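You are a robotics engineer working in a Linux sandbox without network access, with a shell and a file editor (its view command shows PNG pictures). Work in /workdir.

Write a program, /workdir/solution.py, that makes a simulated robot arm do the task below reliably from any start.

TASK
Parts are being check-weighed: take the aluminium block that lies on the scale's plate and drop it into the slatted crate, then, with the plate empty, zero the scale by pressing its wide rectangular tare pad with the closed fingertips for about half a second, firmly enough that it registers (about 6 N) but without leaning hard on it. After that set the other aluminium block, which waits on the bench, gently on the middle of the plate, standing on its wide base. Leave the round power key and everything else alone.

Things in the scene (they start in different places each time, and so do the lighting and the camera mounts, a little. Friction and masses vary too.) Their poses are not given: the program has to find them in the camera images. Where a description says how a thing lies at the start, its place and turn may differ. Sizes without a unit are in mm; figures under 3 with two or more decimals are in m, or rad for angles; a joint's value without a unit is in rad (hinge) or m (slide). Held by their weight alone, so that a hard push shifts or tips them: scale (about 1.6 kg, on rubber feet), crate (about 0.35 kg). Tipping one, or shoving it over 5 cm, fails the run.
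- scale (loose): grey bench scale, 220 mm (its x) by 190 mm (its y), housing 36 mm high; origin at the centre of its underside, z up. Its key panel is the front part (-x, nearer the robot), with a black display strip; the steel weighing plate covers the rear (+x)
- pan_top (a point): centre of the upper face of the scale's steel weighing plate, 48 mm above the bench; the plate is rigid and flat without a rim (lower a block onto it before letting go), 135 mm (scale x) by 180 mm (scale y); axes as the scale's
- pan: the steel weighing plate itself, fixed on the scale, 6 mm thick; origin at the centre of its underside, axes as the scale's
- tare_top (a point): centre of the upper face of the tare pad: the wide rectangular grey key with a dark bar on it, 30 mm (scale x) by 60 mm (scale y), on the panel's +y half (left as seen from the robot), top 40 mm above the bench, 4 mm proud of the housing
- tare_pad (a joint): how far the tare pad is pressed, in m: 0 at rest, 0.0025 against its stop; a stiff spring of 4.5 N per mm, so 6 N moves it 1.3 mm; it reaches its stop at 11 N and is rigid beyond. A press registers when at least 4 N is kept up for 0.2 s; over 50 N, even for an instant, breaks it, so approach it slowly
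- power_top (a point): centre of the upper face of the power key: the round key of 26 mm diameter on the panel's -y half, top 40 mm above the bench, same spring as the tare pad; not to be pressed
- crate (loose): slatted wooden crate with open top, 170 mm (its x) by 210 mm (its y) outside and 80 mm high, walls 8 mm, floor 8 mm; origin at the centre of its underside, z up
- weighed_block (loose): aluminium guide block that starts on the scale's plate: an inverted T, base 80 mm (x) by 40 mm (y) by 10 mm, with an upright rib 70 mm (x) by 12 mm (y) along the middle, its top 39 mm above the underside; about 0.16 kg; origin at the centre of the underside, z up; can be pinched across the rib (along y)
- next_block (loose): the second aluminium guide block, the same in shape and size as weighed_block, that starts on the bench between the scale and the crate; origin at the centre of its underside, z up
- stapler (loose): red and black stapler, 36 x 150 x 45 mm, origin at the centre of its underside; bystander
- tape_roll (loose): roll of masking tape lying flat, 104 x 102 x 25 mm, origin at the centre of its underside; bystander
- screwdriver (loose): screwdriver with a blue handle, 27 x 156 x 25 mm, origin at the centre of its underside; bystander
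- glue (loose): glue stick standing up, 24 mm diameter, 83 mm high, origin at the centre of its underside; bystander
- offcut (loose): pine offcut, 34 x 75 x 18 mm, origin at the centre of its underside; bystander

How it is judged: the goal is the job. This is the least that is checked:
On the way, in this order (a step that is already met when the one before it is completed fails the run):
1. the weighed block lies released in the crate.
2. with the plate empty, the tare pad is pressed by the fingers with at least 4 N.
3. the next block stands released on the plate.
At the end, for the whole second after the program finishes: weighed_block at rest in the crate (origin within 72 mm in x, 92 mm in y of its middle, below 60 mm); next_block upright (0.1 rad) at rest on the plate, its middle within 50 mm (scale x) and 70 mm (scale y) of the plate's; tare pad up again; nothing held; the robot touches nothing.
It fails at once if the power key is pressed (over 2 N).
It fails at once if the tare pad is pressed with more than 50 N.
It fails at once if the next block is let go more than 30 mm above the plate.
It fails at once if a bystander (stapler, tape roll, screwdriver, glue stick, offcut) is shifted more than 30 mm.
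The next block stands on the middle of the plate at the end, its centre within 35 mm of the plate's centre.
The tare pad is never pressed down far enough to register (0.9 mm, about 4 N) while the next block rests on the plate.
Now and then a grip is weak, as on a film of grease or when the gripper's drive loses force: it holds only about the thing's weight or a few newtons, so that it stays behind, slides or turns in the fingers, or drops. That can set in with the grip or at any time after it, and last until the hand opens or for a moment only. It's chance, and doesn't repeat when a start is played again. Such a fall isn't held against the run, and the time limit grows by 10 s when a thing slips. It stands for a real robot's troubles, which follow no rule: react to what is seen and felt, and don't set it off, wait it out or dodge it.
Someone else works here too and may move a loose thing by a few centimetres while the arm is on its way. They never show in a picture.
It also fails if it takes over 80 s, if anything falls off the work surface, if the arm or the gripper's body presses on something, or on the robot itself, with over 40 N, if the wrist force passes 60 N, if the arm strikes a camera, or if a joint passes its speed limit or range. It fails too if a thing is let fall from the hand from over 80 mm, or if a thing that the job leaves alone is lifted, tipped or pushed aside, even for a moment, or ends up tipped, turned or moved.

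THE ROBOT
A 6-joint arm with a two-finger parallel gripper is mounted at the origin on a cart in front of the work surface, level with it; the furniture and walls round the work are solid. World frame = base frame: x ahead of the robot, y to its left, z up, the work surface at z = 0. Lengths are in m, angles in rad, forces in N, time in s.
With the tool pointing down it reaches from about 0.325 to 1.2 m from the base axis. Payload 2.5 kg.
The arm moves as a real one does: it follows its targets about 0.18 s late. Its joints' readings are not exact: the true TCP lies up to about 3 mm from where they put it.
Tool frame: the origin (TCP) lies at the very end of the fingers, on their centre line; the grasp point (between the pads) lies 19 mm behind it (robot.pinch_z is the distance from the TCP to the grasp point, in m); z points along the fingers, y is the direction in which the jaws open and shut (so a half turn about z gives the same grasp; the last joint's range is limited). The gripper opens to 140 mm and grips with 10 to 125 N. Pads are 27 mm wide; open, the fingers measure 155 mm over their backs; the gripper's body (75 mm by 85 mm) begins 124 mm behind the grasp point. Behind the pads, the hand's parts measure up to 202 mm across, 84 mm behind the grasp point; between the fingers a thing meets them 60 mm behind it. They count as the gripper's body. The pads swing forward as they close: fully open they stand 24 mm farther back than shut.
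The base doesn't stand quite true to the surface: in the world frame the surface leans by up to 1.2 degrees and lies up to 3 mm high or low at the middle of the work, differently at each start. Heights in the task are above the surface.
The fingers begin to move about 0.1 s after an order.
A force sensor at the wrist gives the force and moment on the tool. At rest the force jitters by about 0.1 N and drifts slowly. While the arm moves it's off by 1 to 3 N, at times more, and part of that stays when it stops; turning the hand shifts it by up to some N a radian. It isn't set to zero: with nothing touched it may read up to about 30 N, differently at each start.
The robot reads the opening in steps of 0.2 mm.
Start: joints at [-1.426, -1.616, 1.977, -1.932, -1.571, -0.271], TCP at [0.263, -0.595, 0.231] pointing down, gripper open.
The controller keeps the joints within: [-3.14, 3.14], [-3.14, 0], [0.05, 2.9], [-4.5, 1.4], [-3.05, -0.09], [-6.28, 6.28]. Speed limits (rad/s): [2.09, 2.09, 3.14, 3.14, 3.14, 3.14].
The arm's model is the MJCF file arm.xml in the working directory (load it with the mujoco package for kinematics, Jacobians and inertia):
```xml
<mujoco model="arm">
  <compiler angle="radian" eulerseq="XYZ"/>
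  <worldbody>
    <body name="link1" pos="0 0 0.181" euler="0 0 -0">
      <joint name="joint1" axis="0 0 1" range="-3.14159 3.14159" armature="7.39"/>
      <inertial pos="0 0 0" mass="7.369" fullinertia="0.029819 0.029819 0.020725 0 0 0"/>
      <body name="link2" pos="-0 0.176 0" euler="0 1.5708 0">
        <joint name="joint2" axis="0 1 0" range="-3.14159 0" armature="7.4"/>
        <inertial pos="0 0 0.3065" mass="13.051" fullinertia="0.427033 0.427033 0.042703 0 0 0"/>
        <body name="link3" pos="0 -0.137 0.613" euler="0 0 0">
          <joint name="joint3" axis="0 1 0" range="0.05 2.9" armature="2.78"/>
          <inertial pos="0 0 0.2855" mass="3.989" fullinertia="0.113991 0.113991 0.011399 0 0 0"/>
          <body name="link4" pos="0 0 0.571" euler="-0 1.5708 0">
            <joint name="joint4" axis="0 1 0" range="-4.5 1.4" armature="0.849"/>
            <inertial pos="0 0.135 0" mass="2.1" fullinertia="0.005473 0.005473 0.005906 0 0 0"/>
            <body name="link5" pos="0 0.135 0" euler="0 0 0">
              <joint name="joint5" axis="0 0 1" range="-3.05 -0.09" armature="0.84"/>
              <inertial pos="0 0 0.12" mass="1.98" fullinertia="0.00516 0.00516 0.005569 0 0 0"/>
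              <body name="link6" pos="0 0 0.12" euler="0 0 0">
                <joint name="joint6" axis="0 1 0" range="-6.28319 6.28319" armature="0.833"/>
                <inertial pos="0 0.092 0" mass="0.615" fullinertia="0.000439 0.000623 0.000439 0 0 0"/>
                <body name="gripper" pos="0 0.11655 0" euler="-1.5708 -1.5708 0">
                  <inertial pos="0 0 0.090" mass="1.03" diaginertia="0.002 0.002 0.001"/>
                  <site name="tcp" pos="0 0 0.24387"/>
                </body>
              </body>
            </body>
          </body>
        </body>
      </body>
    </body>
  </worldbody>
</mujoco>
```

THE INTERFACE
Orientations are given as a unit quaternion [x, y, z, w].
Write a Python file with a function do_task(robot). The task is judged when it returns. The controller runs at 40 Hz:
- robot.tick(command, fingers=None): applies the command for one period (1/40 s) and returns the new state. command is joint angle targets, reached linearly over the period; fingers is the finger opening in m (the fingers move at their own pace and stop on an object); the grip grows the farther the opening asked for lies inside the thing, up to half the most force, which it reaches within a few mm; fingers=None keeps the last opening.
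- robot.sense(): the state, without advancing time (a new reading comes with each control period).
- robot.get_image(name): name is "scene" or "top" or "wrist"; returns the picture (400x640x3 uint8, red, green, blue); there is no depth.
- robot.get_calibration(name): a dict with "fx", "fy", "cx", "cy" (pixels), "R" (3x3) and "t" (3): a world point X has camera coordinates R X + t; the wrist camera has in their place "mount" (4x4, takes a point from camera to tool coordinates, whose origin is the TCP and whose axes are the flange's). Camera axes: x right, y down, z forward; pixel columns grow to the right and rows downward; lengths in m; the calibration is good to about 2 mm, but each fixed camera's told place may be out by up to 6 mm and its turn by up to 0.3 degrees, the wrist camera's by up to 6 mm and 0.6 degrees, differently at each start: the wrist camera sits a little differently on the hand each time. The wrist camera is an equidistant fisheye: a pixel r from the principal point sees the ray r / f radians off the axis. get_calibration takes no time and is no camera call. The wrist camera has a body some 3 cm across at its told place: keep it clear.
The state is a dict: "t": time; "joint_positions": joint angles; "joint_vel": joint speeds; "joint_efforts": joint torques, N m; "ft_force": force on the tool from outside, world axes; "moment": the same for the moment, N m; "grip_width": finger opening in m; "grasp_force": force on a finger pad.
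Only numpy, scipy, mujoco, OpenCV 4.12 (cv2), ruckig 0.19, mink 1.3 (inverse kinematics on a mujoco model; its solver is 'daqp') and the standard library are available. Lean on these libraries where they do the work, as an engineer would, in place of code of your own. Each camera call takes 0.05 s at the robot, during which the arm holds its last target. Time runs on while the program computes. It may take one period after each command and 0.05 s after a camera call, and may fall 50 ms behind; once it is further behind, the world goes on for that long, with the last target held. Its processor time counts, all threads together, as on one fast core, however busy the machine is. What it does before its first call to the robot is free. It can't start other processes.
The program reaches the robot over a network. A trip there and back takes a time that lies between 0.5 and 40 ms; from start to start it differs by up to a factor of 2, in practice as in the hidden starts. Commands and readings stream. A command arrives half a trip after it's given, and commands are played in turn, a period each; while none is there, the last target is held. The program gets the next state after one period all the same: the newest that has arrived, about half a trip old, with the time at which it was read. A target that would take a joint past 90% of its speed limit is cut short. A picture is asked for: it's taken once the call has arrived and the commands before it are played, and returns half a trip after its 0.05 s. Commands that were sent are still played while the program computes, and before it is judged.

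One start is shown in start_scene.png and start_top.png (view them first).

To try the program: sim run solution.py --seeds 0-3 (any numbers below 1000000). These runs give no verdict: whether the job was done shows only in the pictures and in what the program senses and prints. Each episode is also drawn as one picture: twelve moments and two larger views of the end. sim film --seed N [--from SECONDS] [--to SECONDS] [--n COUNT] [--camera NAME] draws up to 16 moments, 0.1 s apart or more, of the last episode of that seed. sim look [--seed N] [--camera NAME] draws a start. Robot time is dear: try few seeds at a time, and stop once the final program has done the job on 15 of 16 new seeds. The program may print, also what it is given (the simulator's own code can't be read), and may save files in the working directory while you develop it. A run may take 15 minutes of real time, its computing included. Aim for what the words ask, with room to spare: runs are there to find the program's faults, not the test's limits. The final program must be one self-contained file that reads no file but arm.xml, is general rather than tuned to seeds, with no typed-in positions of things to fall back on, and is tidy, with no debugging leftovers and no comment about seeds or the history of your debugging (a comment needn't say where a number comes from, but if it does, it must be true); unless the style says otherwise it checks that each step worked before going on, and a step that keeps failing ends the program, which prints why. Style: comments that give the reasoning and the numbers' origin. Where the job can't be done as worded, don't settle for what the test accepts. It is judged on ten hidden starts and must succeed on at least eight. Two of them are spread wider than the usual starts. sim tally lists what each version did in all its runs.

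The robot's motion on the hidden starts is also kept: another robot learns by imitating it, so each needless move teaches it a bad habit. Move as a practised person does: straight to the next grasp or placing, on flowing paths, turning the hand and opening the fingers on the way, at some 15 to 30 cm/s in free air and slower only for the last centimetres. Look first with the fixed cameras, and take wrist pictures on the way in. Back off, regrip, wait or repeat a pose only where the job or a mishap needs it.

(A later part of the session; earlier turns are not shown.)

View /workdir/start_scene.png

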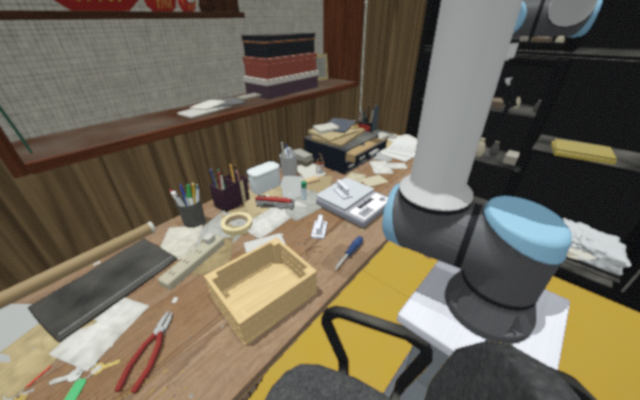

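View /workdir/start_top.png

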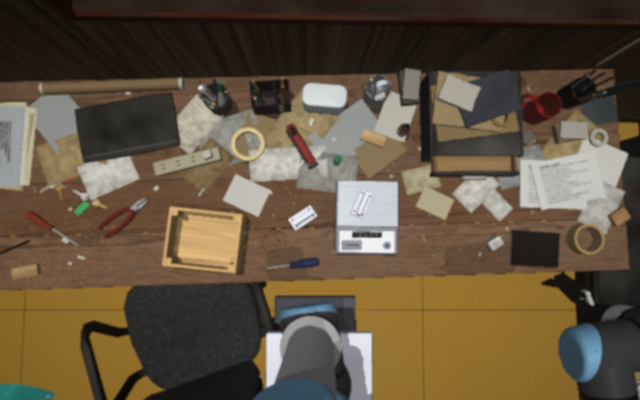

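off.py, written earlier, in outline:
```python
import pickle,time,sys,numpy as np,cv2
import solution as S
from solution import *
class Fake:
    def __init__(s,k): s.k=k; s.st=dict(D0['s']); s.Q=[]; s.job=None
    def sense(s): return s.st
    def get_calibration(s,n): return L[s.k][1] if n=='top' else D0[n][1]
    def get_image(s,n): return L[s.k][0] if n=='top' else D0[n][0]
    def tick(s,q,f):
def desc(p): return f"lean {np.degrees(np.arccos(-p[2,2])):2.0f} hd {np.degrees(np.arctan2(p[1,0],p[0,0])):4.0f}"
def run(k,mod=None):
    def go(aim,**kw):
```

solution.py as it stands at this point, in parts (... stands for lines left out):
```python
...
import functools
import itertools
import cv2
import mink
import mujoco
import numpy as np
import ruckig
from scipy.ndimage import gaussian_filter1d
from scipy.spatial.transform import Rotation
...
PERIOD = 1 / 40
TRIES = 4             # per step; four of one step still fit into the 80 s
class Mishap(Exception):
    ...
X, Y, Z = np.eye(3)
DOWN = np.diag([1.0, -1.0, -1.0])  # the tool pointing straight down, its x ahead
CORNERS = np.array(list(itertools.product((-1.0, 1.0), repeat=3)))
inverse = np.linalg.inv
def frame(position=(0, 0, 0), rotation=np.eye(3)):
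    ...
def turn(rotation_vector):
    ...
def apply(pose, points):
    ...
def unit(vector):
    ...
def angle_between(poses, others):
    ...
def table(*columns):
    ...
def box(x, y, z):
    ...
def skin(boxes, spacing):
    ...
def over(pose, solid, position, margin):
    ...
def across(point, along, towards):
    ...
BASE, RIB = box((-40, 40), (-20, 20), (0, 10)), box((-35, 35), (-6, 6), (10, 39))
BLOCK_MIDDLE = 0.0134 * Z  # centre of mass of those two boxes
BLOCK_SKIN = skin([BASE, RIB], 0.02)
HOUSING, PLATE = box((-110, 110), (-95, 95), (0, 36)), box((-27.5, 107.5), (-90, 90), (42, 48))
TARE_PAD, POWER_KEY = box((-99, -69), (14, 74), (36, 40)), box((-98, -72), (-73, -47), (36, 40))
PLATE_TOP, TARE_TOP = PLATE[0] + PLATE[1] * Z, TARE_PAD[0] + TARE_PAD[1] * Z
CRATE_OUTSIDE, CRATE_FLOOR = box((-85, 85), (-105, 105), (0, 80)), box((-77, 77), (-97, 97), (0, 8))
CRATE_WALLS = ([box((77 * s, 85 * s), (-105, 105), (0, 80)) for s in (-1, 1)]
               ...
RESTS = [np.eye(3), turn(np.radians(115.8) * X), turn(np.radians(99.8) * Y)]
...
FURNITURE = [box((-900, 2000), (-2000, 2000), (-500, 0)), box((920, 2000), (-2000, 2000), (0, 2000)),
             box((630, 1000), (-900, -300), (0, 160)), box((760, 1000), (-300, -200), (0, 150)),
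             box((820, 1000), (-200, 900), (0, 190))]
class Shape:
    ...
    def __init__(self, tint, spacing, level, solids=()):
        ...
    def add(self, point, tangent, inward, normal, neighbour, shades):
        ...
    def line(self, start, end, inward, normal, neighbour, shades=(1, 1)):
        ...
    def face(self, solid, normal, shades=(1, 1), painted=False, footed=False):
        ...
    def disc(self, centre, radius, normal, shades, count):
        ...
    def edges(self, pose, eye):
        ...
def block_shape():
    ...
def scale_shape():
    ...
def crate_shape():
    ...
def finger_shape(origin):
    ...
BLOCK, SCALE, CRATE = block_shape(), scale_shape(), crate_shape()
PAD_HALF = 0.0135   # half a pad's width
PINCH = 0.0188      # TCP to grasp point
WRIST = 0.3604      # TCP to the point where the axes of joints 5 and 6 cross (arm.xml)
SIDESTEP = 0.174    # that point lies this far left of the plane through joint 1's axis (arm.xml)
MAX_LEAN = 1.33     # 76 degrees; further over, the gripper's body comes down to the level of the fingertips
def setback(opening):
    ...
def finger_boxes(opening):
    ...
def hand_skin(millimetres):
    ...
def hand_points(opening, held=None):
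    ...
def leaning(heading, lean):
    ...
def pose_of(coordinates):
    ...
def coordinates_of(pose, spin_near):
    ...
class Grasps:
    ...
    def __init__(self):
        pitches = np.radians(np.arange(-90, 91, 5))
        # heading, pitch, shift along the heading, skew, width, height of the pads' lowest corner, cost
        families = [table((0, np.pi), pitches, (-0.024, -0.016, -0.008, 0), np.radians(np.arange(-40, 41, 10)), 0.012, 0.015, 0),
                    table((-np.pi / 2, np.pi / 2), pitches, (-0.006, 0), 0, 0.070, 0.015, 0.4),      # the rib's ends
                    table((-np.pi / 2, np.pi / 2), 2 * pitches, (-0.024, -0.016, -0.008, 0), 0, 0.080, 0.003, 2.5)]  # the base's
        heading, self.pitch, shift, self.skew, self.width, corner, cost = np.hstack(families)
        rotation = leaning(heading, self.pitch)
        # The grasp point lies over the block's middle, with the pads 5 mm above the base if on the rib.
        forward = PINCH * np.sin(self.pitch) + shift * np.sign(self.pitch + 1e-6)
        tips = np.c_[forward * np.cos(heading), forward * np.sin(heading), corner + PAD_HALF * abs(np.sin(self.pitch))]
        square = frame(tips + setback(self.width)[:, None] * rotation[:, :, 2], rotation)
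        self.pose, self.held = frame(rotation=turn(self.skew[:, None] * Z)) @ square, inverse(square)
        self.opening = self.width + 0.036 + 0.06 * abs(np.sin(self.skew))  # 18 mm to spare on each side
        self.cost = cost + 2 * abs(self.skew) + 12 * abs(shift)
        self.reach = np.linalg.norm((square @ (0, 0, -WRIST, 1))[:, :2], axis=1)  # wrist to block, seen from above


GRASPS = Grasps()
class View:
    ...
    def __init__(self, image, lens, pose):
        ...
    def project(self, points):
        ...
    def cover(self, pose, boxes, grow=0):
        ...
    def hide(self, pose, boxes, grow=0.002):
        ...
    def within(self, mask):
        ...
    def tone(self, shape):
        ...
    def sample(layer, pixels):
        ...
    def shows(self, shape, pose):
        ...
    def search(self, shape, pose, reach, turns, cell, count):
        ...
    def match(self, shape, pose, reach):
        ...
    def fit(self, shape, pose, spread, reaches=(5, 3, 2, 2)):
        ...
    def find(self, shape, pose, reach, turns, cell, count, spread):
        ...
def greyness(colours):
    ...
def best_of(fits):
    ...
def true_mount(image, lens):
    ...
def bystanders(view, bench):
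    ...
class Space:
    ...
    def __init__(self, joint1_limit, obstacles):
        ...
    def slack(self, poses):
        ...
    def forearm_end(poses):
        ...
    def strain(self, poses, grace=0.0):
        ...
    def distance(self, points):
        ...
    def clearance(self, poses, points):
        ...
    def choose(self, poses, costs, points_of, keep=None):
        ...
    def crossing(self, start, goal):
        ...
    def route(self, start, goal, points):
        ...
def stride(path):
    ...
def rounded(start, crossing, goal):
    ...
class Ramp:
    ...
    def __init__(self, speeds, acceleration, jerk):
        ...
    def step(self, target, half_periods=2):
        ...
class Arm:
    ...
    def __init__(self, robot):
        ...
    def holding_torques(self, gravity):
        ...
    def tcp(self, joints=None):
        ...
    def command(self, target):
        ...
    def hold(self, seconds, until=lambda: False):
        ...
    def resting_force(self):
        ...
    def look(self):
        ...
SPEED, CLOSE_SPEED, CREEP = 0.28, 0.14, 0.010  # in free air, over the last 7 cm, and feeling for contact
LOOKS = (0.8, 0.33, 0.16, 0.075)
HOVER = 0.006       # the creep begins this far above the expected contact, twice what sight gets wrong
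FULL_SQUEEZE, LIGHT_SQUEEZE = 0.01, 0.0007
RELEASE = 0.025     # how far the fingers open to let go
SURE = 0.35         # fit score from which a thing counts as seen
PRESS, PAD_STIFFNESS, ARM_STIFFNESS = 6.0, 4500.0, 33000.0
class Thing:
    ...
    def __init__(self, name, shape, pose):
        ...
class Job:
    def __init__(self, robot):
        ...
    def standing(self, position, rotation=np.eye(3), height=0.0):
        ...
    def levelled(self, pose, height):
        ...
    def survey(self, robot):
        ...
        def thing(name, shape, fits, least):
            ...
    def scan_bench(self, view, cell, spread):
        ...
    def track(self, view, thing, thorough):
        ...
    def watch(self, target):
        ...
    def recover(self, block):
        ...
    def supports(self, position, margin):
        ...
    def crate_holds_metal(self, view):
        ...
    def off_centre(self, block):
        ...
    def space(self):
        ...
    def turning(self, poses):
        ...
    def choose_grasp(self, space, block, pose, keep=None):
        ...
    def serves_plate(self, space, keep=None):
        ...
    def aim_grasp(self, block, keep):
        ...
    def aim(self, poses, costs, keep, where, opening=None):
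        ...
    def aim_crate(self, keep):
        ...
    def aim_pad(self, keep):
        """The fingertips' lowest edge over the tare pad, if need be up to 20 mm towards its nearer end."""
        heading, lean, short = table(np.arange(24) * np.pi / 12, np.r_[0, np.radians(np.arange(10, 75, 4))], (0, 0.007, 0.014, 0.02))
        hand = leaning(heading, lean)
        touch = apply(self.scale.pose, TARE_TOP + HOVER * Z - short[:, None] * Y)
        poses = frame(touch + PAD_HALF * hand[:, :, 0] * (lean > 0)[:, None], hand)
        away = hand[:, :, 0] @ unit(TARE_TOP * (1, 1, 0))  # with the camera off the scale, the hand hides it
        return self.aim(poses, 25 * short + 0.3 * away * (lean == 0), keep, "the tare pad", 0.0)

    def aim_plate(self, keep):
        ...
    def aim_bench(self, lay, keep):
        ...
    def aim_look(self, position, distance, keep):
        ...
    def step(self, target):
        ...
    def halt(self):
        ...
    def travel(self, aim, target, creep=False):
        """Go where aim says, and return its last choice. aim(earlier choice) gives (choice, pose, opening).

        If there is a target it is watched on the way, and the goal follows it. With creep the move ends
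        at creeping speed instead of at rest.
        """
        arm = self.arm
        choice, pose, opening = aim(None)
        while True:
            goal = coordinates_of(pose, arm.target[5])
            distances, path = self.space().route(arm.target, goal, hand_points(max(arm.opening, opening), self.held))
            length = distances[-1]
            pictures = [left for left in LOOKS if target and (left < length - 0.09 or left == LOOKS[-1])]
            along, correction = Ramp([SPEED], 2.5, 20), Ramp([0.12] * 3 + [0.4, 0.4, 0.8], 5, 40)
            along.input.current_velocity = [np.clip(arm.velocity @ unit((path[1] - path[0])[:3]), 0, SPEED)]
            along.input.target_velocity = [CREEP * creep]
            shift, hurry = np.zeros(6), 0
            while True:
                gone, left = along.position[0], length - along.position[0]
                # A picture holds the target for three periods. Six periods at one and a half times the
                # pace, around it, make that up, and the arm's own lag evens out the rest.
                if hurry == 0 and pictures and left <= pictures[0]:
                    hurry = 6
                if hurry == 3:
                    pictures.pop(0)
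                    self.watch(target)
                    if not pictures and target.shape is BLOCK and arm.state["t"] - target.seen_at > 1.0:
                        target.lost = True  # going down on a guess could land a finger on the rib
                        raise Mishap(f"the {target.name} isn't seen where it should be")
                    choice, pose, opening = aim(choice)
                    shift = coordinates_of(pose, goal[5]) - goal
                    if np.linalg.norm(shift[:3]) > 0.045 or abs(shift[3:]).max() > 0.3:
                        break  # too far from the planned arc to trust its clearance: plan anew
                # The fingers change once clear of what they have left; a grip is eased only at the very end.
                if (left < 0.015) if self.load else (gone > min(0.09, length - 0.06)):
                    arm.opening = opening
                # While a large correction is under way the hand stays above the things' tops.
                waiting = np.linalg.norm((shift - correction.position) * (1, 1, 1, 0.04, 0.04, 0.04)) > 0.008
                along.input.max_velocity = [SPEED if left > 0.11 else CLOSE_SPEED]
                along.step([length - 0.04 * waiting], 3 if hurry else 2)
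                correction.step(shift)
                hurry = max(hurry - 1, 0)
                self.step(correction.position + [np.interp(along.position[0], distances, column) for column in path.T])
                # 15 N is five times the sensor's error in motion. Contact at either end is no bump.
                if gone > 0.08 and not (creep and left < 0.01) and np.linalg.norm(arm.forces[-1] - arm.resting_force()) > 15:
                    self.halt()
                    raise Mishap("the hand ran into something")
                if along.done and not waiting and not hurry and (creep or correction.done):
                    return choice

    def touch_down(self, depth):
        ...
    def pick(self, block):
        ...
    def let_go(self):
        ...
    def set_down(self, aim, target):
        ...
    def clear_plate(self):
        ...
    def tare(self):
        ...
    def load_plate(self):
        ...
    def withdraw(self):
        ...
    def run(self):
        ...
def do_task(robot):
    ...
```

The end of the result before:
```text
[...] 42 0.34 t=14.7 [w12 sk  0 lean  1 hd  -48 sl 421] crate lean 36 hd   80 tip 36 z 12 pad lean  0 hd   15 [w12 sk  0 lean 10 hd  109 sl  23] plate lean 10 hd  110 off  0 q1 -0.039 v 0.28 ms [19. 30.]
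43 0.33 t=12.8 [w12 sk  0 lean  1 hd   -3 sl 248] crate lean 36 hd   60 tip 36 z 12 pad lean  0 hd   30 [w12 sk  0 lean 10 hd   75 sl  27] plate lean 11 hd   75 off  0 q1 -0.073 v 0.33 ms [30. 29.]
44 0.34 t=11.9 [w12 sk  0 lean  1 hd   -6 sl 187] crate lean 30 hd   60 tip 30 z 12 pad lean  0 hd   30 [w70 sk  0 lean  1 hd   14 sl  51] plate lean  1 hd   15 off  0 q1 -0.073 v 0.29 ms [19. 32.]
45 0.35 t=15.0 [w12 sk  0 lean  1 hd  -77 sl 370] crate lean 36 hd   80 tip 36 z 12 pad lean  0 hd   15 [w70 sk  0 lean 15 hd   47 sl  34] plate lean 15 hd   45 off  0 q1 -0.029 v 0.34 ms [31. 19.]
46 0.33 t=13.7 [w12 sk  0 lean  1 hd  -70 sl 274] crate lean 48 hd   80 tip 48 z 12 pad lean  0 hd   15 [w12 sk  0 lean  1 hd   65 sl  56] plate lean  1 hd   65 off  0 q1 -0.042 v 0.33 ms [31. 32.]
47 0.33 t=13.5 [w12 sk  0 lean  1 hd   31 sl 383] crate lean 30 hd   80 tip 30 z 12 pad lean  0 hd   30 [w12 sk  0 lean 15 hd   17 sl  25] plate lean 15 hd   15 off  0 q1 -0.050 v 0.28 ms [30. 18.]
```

```bash
cd /workdir && python3 - <<'E'
s=open('solution.py').read()
def rep(a,b,n=1):
    global s
    assert s.count(a)==n,(a,s.count(a))
    s=s.replace(a,b)
rep('''                    pictures.pop(0)
                    self.watch(target)
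''','''                    pictures.pop(0)
                    believed = target.pose
                    self.watch(target)
''')
rep('''aim(choice)
''','''aim(choice if angle_between(target.pose, believed) < 0.5 else None)
''')
open('solution.py','w').write(s)
E
cat > lay.py <<'E'
from off import *
R=[]
for k in range(48):
    r=Fake(k); j=Job(r)
    f=lambda p:[p[0,3],p[1,3],np.degrees(np.arctan2(p[1,0],p[0,0]))]
    R.append(f(j.scale.pose)+f(j.crate.pose)+f(j.next.pose)+f(inverse(j.scale.pose)@j.weighed.pose))
R=np.array(R); print('limit',j.arm.joint1_limit,np.degrees(j.arm.up))
for m in (R[:,1]>0,R[:,1]<0): print(m.sum()); print(R[m].min(0)); print(R[m].max(0)); print(np.sort(R[m][:,1])); print(np.sort(R[m][:,4]))
import glob
for f in glob.glob('d/r*.pkl'):
    d=pickle.load(open(f,'rb')); print(f,d['ev'][0])
E
python3 lay.py
```

```text
limit -0.25091554799445936 [-0.099 -0.5   57.294]
18
[   0.44     0.131  -13.936    0.418   -0.315  -14.407    0.431   -0.12  -179.526    0.028   -0.023  -90.648]
[  0.552   0.347  12.511   0.526  -0.117  13.75    0.641   0.227 176.286   0.064   0.051  67.411]
[0.131 0.144 0.168 0.172 0.225 0.236 0.242 0.26  0.278 0.283 0.291 0.291 0.308 0.311 0.318 0.333 0.347 0.347]
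[-0.315 -0.302 -0.298 -0.281 -0.277 -0.272 -0.268 -0.268 -0.258 -0.258 -0.256 -0.24  -0.237 -0.23  -0.225 -0.16  -0.117 -0.117]
30
[  0.438  -0.34  -13.958   0.418   0.115 -14.418   0.417  -0.094   7.591   0.003  -0.041 -89.2  ]
[  0.627  -0.083  13.087   0.576   0.35   12.316   0.693   0.131 160.611   0.075   0.04   84.016]
[-0.34  -0.337 -0.334 -0.33  -0.315 -0.307 -0.298 -0.296 -0.273 -0.262 -0.246 -0.246 -0.245 -0.226 -0.205 -0.196 -0.195 -0.195 -0.194 -0.18  -0.176 -0.17  -0.17  -0.166 -0.165 -0.16  -0.148 -0.144
 -0.125 -0.083]
[0.115 0.16  0.182 0.212 0.226 0.226 0.229 0.238 0.26  0.261 0.266 0.266 0.267 0.267 0.276 0.276 0.281 0.288 0.29  0.318 0.318 0.324 0.326 0.326 0.327 0.328 0.328 0.342 0.349 0.35 ]
d/r14.pkl 0.00 up [-0.68   0.578] limit -0.221 tipshift [-2.408  0.148  2.588] 0.84
d/r20.pkl 0.00 up [-0.829  0.868] limit -0.213 tipshift [-0.002 -0.818  0.737] 0.85
d/r22.pkl 0.00 up [0.325 0.473] limit -0.257 tipshift [-1.874  0.073  5.299] 0.9
d/r5.pkl 0.00 up [-0.114 -0.836] limit -0.253 tipshift [4.612 0.514 5.853] 0.89
d/r6.pkl 0.00 up [ 0.686 -0.051] limit -0.274 tipshift [-0.372  0.736 -1.138] 0.89
d/r39.pkl 0.00 up [-0.928 -0.759] limit -0.224 tipshift [2.184 1.532 3.195] 0.9
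d/r1.pkl 0.00 up [0.821 0.211] limit -0.277 tipshift [-2.407 -5.081  2.302] 0.87
d/r8.pkl 0.00 up [0.268 0.242] limit -0.257 tipshift [-1.506 -2.529  1.872] 0.89
d/r9.pkl 0.00 up [0.639 0.555] limit -0.267 tipshift [0.584 1.659 2.021] 0.85
d/r0.pkl 0.00 up [-0.099 -0.5  ] limit -0.251 tipshift [-3.196  0.377  1.26 ] 0.88
d/r3.pkl 0.00 up [-1.284 -0.182] limit -0.207 tipshift [ 0.301 -1.027 -2.476] 0.88
```

```bash
cd /workdir && cat > wide.py <<'E'
from off import *
import io,contextlib
rng=np.random.default_rng(0)
def trial(x,y,lim):
    def mod(j):
        j.arm.joint1_limit=lim; j.arm.model.jnt_range[0,1]=lim; j.arm.limits=[mink.ConfigurationLimit(j.arm.model)]
        j.scale.pose=j.standing((x,y,0),turn(rng.uniform(-.3,.3)*Z))
        j.weighed.pose=j.scale.pose@frame(PLATE_TOP+(rng.uniform(-.03,.03),rng.uniform(-.05,.05),0),turn(rng.uniform(-3,3)*Z))
        cy=rng.uniform(-.3,-.15)
        j.crate.pose=j.standing((rng.uniform(.42,.53),cy,0),turn(rng.uniform(-.3,.3)*Z))
        j.next.pose=j.standing((rng.uniform(.43,.64),rng.uniform(cy+.21,y-.18),0),turn(rng.uniform(-3,3)*Z)); j.bystanders=[]
    b=io.StringIO()
    with contextlib.redirect_stdout(b): run(1,mod)
    o=b.getvalue()
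    return 'W' if 'on the weighed' in o else 'T' if 'tare pad is' in o else 'N' if 'FAIL' in o else 'p' if 'PARK' in o else '.'
for lim in (-.22,-.25,-.28):
    print(lim)
    for x in (.45,.52,.59):
        print(x,*[f"{y}:"+''.join(trial(x,y,lim) for _ in range(5)) for y in (.32,.34,.36,.38,.40,.42)],flush=True)
E
python3 wide.py
```

```text
-0.22
0.45 0.32:.W... 0.34:..... 0.36:.WWW. 0.38:TWT.W 0.4:TT.TW 0.42:WWTWW
0.52 0.32:..... 0.34:....W 0.36:.W... 0.38:W.... 0.4:WWTW. 0.42:TTTTW
0.59 0.32:..... 0.34:..... 0.36:.W.p. 0.38:TWpW. 0.4:pWTNT 0.42:WWWWW
-0.25
0.45 0.32:..W.. 0.34:WW..W 0.36:TT.WT 0.38:TTTTT 0.4:TWTWW 0.42:WWWWT
0.52 0.32:..... 0.34:..W.. 0.36:.p.W. 0.38:.N.WW 0.4:WWWWp 0.42:TWTWW
0.59 0.32:....W 0.34:p.W.. 0.36:W.TW. 0.38:TWTW. 0.4:TWWWT 0.42:WWTWW
-0.28
0.45 0.32:.W... 0.34:..WT. 0.36:TWTTT 0.38:TTTWW 0.4:WTTTW 0.42:WWWWT
0.52 0.32:..... 0.34:....W 0.36:WNpWT 0.38:T.TWW 0.4:TWTTT 0.42:TWWWW
0.59 0.32:...W. 0.34:WWW.. 0.36:WWWWT 0.38:WTWWW 0.4:WWWWW 0.42:WWWWW
```

```bash
cd /workdir && cat > w2.py <<'E'
from off import *
r=Fake(1); j=Job(r); j.bystanders=[]; j.weighed.pose=j.next.pose=None
lim=-.25; j.arm.joint1_limit=lim
for x,y in ((.45,.36),(.45,.38),(.45,.40),(.52,.40),(.59,.40)):
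    j.scale.pose=j.standing((x,y,0)); sp=j.space()
    heading, lean, short = table(np.radians(np.arange(60,150,5)), np.radians(np.arange(40, 77, 2)), (0.02,))
    hand = leaning(heading, lean)
    touch = apply(j.scale.pose, TARE_TOP + HOVER * Z - short[:, None] * Y)
    poses = frame(touch + PAD_HALF * hand[:, :, 0] * (lean > 0)[:, None], hand)
    sl=sp.slack(poses); ends,ah=sp.forearm_end(poses); fold=np.hypot(ah,ends[:,0,2]-.181); cl=sp.clearance(poses,hand_points(0))
    print(x,y)
    for k in np.where(sl>0)[0]:
        if sl[k]<.012: print(f"  hd{np.degrees(heading[k]):.0f} lean{np.degrees(lean[k]):.0f} sl{sl[k]*1e3:.0f} ahead{ah[k]:.3f} fold{fold[k]:.3f} cl{cl[k]*1e3:.0f}")
E
python3 w2.py | head -120
```

```text
0.45 0.36
  hd60 lean60 sl6 ahead0.060 fold0.062 cl6
  hd65 lean58 sl5 ahead0.084 fold0.093 cl6
  hd65 lean60 sl12 ahead0.076 fold0.083 cl6
  hd70 lean56 sl2 ahead0.111 fold0.128 cl6
  hd70 lean58 sl9 ahead0.104 fold0.120 cl6
  hd75 lean56 sl3 ahead0.134 fold0.157 cl6
  hd75 lean58 sl10 ahead0.129 fold0.150 cl6
  hd80 lean56 sl2 ahead0.161 fold0.187 cl6
  hd80 lean58 sl9 ahead0.158 fold0.183 cl6
  hd85 lean58 sl6 ahead0.189 fold0.216 cl6
  hd90 lean58 sl1 ahead0.222 fold0.250 cl6
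  hd90 lean60 sl8 ahead0.223 fold0.249 cl6
  hd95 lean62 sl6 ahead0.259 fold0.284 cl6
  hd95 lean64 sl12 ahead0.263 fold0.285 cl6
  hd100 lean64 sl2 ahead0.299 fold0.320 cl6
  hd100 lean66 sl7 ahead0.303 fold0.323 cl6
  hd100 lean68 sl12 ahead0.309 fold0.326 cl6
  hd105 lean70 sl3 ahead0.351 fold0.365 cl6
  hd105 lean72 sl7 ahead0.358 fold0.370 cl6
  hd105 lean74 sl11 ahead0.365 fold0.374 cl6
0.45 0.38
  hd60 lean66 sl4 ahead0.058 fold0.066 cl6
  hd60 lean68 sl9 ahead0.050 fold0.064 cl6
  hd65 lean64 sl5 ahead0.077 fold0.077 cl6
  hd65 lean66 sl11 ahead0.070 fold0.070 cl6
  hd70 lean62 sl3 ahead0.103 fold0.108 cl6
  hd70 lean64 sl9 ahead0.097 fold0.100 cl6
  hd75 lean62 sl4 ahead0.128 fold0.138 cl6
  hd75 lean64 sl10 ahead0.124 fold0.132 cl6
  hd80 lean62 sl3 ahead0.158 fold0.172 cl6
  hd80 lean64 sl10 ahead0.156 fold0.169 cl6
  hd85 lean62 sl0 ahead0.190 fold0.208 cl6
  hd85 lean64 sl6 ahead0.190 fold0.207 cl6
  hd85 lean66 sl12 ahead0.191 fold0.206 cl6
  hd90 lean64 sl1 ahead0.226 fold0.245 cl6
  hd90 lean66 sl6 ahead0.229 fold0.245 cl6
  hd90 lean68 sl11 ahead0.232 fold0.247 cl6
  hd95 lean68 sl3 ahead0.270 fold0.286 cl6
  hd95 lean70 sl8 ahead0.275 fold0.289 cl6
  hd95 lean72 sl12 ahead0.281 fold0.293 cl6
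  hd100 lean72 sl1 ahead0.320 fold0.331 cl6
  hd100 lean74 sl5 ahead0.326 fold0.336 cl6
  hd100 lean76 sl8 ahead0.334 fold0.342 cl6
0.45 0.4
  hd60 lean74 sl3 ahead0.064 fold0.117 cl6
  hd60 lean76 sl7 ahead0.060 fold0.127 cl-1
  hd65 lean70 sl1 ahead0.079 fold0.093 cl6
  hd65 lean72 sl6 ahead0.073 fold0.094 cl6
  hd65 lean74 sl10 ahead0.068 fold0.097 cl6
  hd70 lean68 sl1 ahead0.100 fold0.101 cl6
  hd70 lean70 sl5 ahead0.095 fold0.097 cl6
  hd70 lean72 sl10 ahead0.090 fold0.094 cl6
  hd75 lean68 sl2 ahead0.124 fold0.125 cl6
  hd75 lean70 sl7 ahead0.121 fold0.121 cl6
  hd75 lean72 sl12 ahead0.118 fold0.119 cl6
  hd80 lean68 sl1 ahead0.156 fold0.161 cl6
  hd80 lean70 sl6 ahead0.155 fold0.159 cl6
  hd80 lean72 sl11 ahead0.155 fold0.159 cl6
  hd85 lean70 sl3 ahead0.194 fold0.201 cl6
  hd85 lean72 sl7 ahead0.196 fold0.203 cl6
  hd85 lean74 sl11 ahead0.200 fold0.206 cl6
  hd90 lean72 sl1 ahead0.238 fold0.247 cl6
  hd90 lean74 sl5 ahead0.243 fold0.251 cl6
  hd90 lean76 sl9 ahead0.250 fold0.257 cl6
0.52 0.4
  hd70 lean76 sl0 ahead0.171 fold0.187 cl6
  hd75 lean76 sl2 ahead0.192 fold0.195 cl6
  hd80 lean76 sl1 ahead0.229 fold0.229 cl6
0.59 0.4
```

```bash
cd /workdir && cat > gs.py <<'E'
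import pickle,glob,re,sys,numpy as np
import v9
G=v9.GRASPS
for s in (0,5,8,20,14,22,1,9,39,6):
    e=pickle.load(open(f'd/r{s}.pkl','rb'))['ev']
    for a,b in zip(e,e[1:]):
        if 'PICKED' in b:
            k=int(a.split()[2]); print(s,b,a.split('yaw')[1],'| w',G.width[k],'skew',round(np.degrees(G.skew[k])),'pitch',round(np.degrees(G.pitch[k])),'shift',round((G.cost[k]-2*abs(G.skew[k])-(.4 if G.width[k]==.07 else 0))/12*1000))
E
python3 gs.py
```

```text
0 4.16 PICKED 0.009064 63.298823833465576  67 tilt 1 slack 267 | w 0.012 skew 40 pitch -40 shift 0
0 15.04 PICKED 0.009064 63.09454321861267  -31 tilt 1 slack 96 | w 0.012 skew -20 pitch 70 shift 8
5 5.85 PICKED 0.067156 64.51616157777607  104 tilt 56 slack 5 | w 0.012 skew 0 pitch -45 shift 0
5 18.53 PICKED 0.00927 62.53751928187512  -179 tilt 50 slack 25 | w 0.012 skew 20 pitch -85 shift 24
8 4.08 PICKED 0.009064 63.770002126693726  -87 tilt 0 slack 81 | w 0.012 skew -20 pitch 70 shift 8
8 13.82 PICKED 0.008858 63.997814655303955  10 tilt 10 slack 28 | w 0.012 skew 10 pitch -30 shift 24
20 6.01 PICKED 0.067156 65.12477965447873  103 tilt 59 slack 6 | w 0.012 skew 20 pitch -45 shift 0
20 17.54 PICKED 0.009476 63.04787504573369  93 tilt 44 slack 296 | w 0.012 skew 40 pitch -10 shift 24
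14 5.73 PICKED 0.009064 63.87343782440439  100 tilt 34 slack 23 | w 0.012 skew -20 pitch -15 shift 24
14 16.86 PICKED 0.008858 63.614662619584124  45 tilt 35 slack 98 | w 0.012 skew -20 pitch -15 shift 24
22 4.85 PICKED 0.009064 63.82640011524927  -79 tilt 25 slack 5 | w 0.012 skew -20 pitch -50 shift 24
22 7.39 PICKED 0.008858 64.03603078454921  -79 tilt 25 slack 12 | w 0.012 skew 10 pitch 55 shift 8
22 18.38 PICKED 0.009064 63.528205960247135  51 tilt 24 slack 242 | w 0.012 skew 10 pitch -25 shift 0
1 5.66 PICKED 0.010506 26.929643354096093  83 tilt 60 slack 9 | w 0.012 skew -30 pitch 60 shift 24
1 17.82 PICKED 0.008858 62.80524328351021  -179 tilt 51 slack 65 | w 0.012 skew 0 pitch 50 shift 24
9 5.72 PICKED 0.008446 64.30360291153193  99 tilt 60 slack 6 | w 0.012 skew -30 pitch 60 shift 24
9 17.63 PICKED 0.008652 63.359324440243654  121 tilt 50 slack 301 | w 0.012 skew 0 pitch 50 shift 24
39 5.59 PICKED 0.009682 61.6108816447354  110 tilt 55 slack 33 | w 0.012 skew -20 pitch 55 shift 0
39 18.82 PICKED 0.06695 60.23155110888183  117 tilt 40 slack 174 | w 0.07 skew 0 pitch 40 shift 6
6 4.33 PICKED 0.009064 63.294843435287476  72 tilt 1 slack 141 | w 0.012 skew 0 pitch 0 shift 0
6 13.79 PICKED 0.008858 63.68967877031537  38 tilt 34 slack 30 | w 0.012 skew 0 pitch 35 shift 0
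```

```bash
cd /workdir && python3 - <<'E'
s=open('solution.py').read()
def rep(a,b,n=1):
    global s
    assert s.count(a)==n,(a,s.count(a))
    s=s.replace(a,b)
a=s.index("        pitches = np.radians(np.arange(-90, 91, 5))"); b=s.index("        heading, self.pitch, shift, self.skew")
s=s[:a]+'''        pitches, steep = np.radians(np.arange(-90, 91, 5)), np.radians((-75, -70, -65, 65, 70, 75))
        sides, ends, shifts = (0, np.pi), (-np.pi / 2, np.pi / 2), (-0.024, -0.016, -0.008, 0)
        # Columns: heading, pitch, shift along the heading, skew, width, height of the pads' lowest corner, cost.
        families = [
            table(sides, pitches, shifts, np.radians(np.arange(-40, 41, 10)), 0.012, 0.015, 0),  # across the rib
            # By the rib's last 22 or 14 mm, for the utmost reach. The block may sag a little in this grip.
            table(sides, steep, (-0.04, -0.032), np.radians(np.arange(-30, 31, 10)), 0.012, 0.015, 1),
            # By the rib's ends. The jaws square it only if skewed less than its diagonal, atan(12/70).
            table(ends, pitches, (-0.012, -0.006, 0), np.radians((-8, 0, 8)), 0.070, 0.016, 0.4),
            # By the base's ends, from any side: the way to take a toppled block.
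            table(ends, 2 * pitches, shifts, 0, 0.080, 0.003, 2.5)]
'''+s[b:]
a=s.index("        \"\"\"The fingertips' lowest edge over the tare pad"); b=s.index("        hand = leaning(heading, lean)\n        touch")
s=s[:a]+'''        """The fingertips' lowest edge over the tare pad, if need be up to 24 mm towards its nearer end."""
        heading, lean, short = np.hstack([
            table(np.arange(24) * np.pi / 12, np.radians((0, 10, 20, 30)), (0, 0.008)),
            table(np.radians(np.arange(55, 121, 5)), np.radians(np.arange(13, 77, 3)), (0, 0.007, 0.014, 0.02, 0.024))])
'''+s[b:]
open('solution.py','w').write(s)
E
python3 wide.py
```

```text
-0.22
0.45 0.32:..... 0.34:..... 0.36:..WW. 0.38:....W 0.4:.T..W 0.42:WW.WW
0.52 0.32:..... 0.34:..... 0.36:..... 0.38:W.... 0.4:WW.W. 0.42:TTTNW
0.59 0.32:..... 0.34:..... 0.36:.W.p. 0.38:.Wp.. 0.4:pW.NT 0.42:WTWWT
-0.25
0.45 0.32:..... 0.34:WW... 0.36:..... 0.38:pT... 0.4:TWNWW 0.42:WWWWT
0.52 0.32:..... 0.34:..W.. 0.36:.p... 0.38:.N.WW 0.4:WWWWp 0.42:TWTWW
0.59 0.32:....W 0.34:..... 0.36:W.... 0.38:T.NW. 0.4:TWWNT 0.42:WWTWT
-0.28
0.45 0.32:..... 0.34:..W.. 0.36:.W... 0.38:TppWp 0.4:WTTTT 0.42:WTWTT
0.52 0.32:..... 0.34:....W 0.36:WNpp. 0.38:T.TWW 0.4:pWTTT 0.42:TWWWW
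0.59 0.32:...W. 0.34:WpW.. 0.36:WTWWT 0.38:T.WWW 0.4:WWWWW 0.42:WWWWW
```

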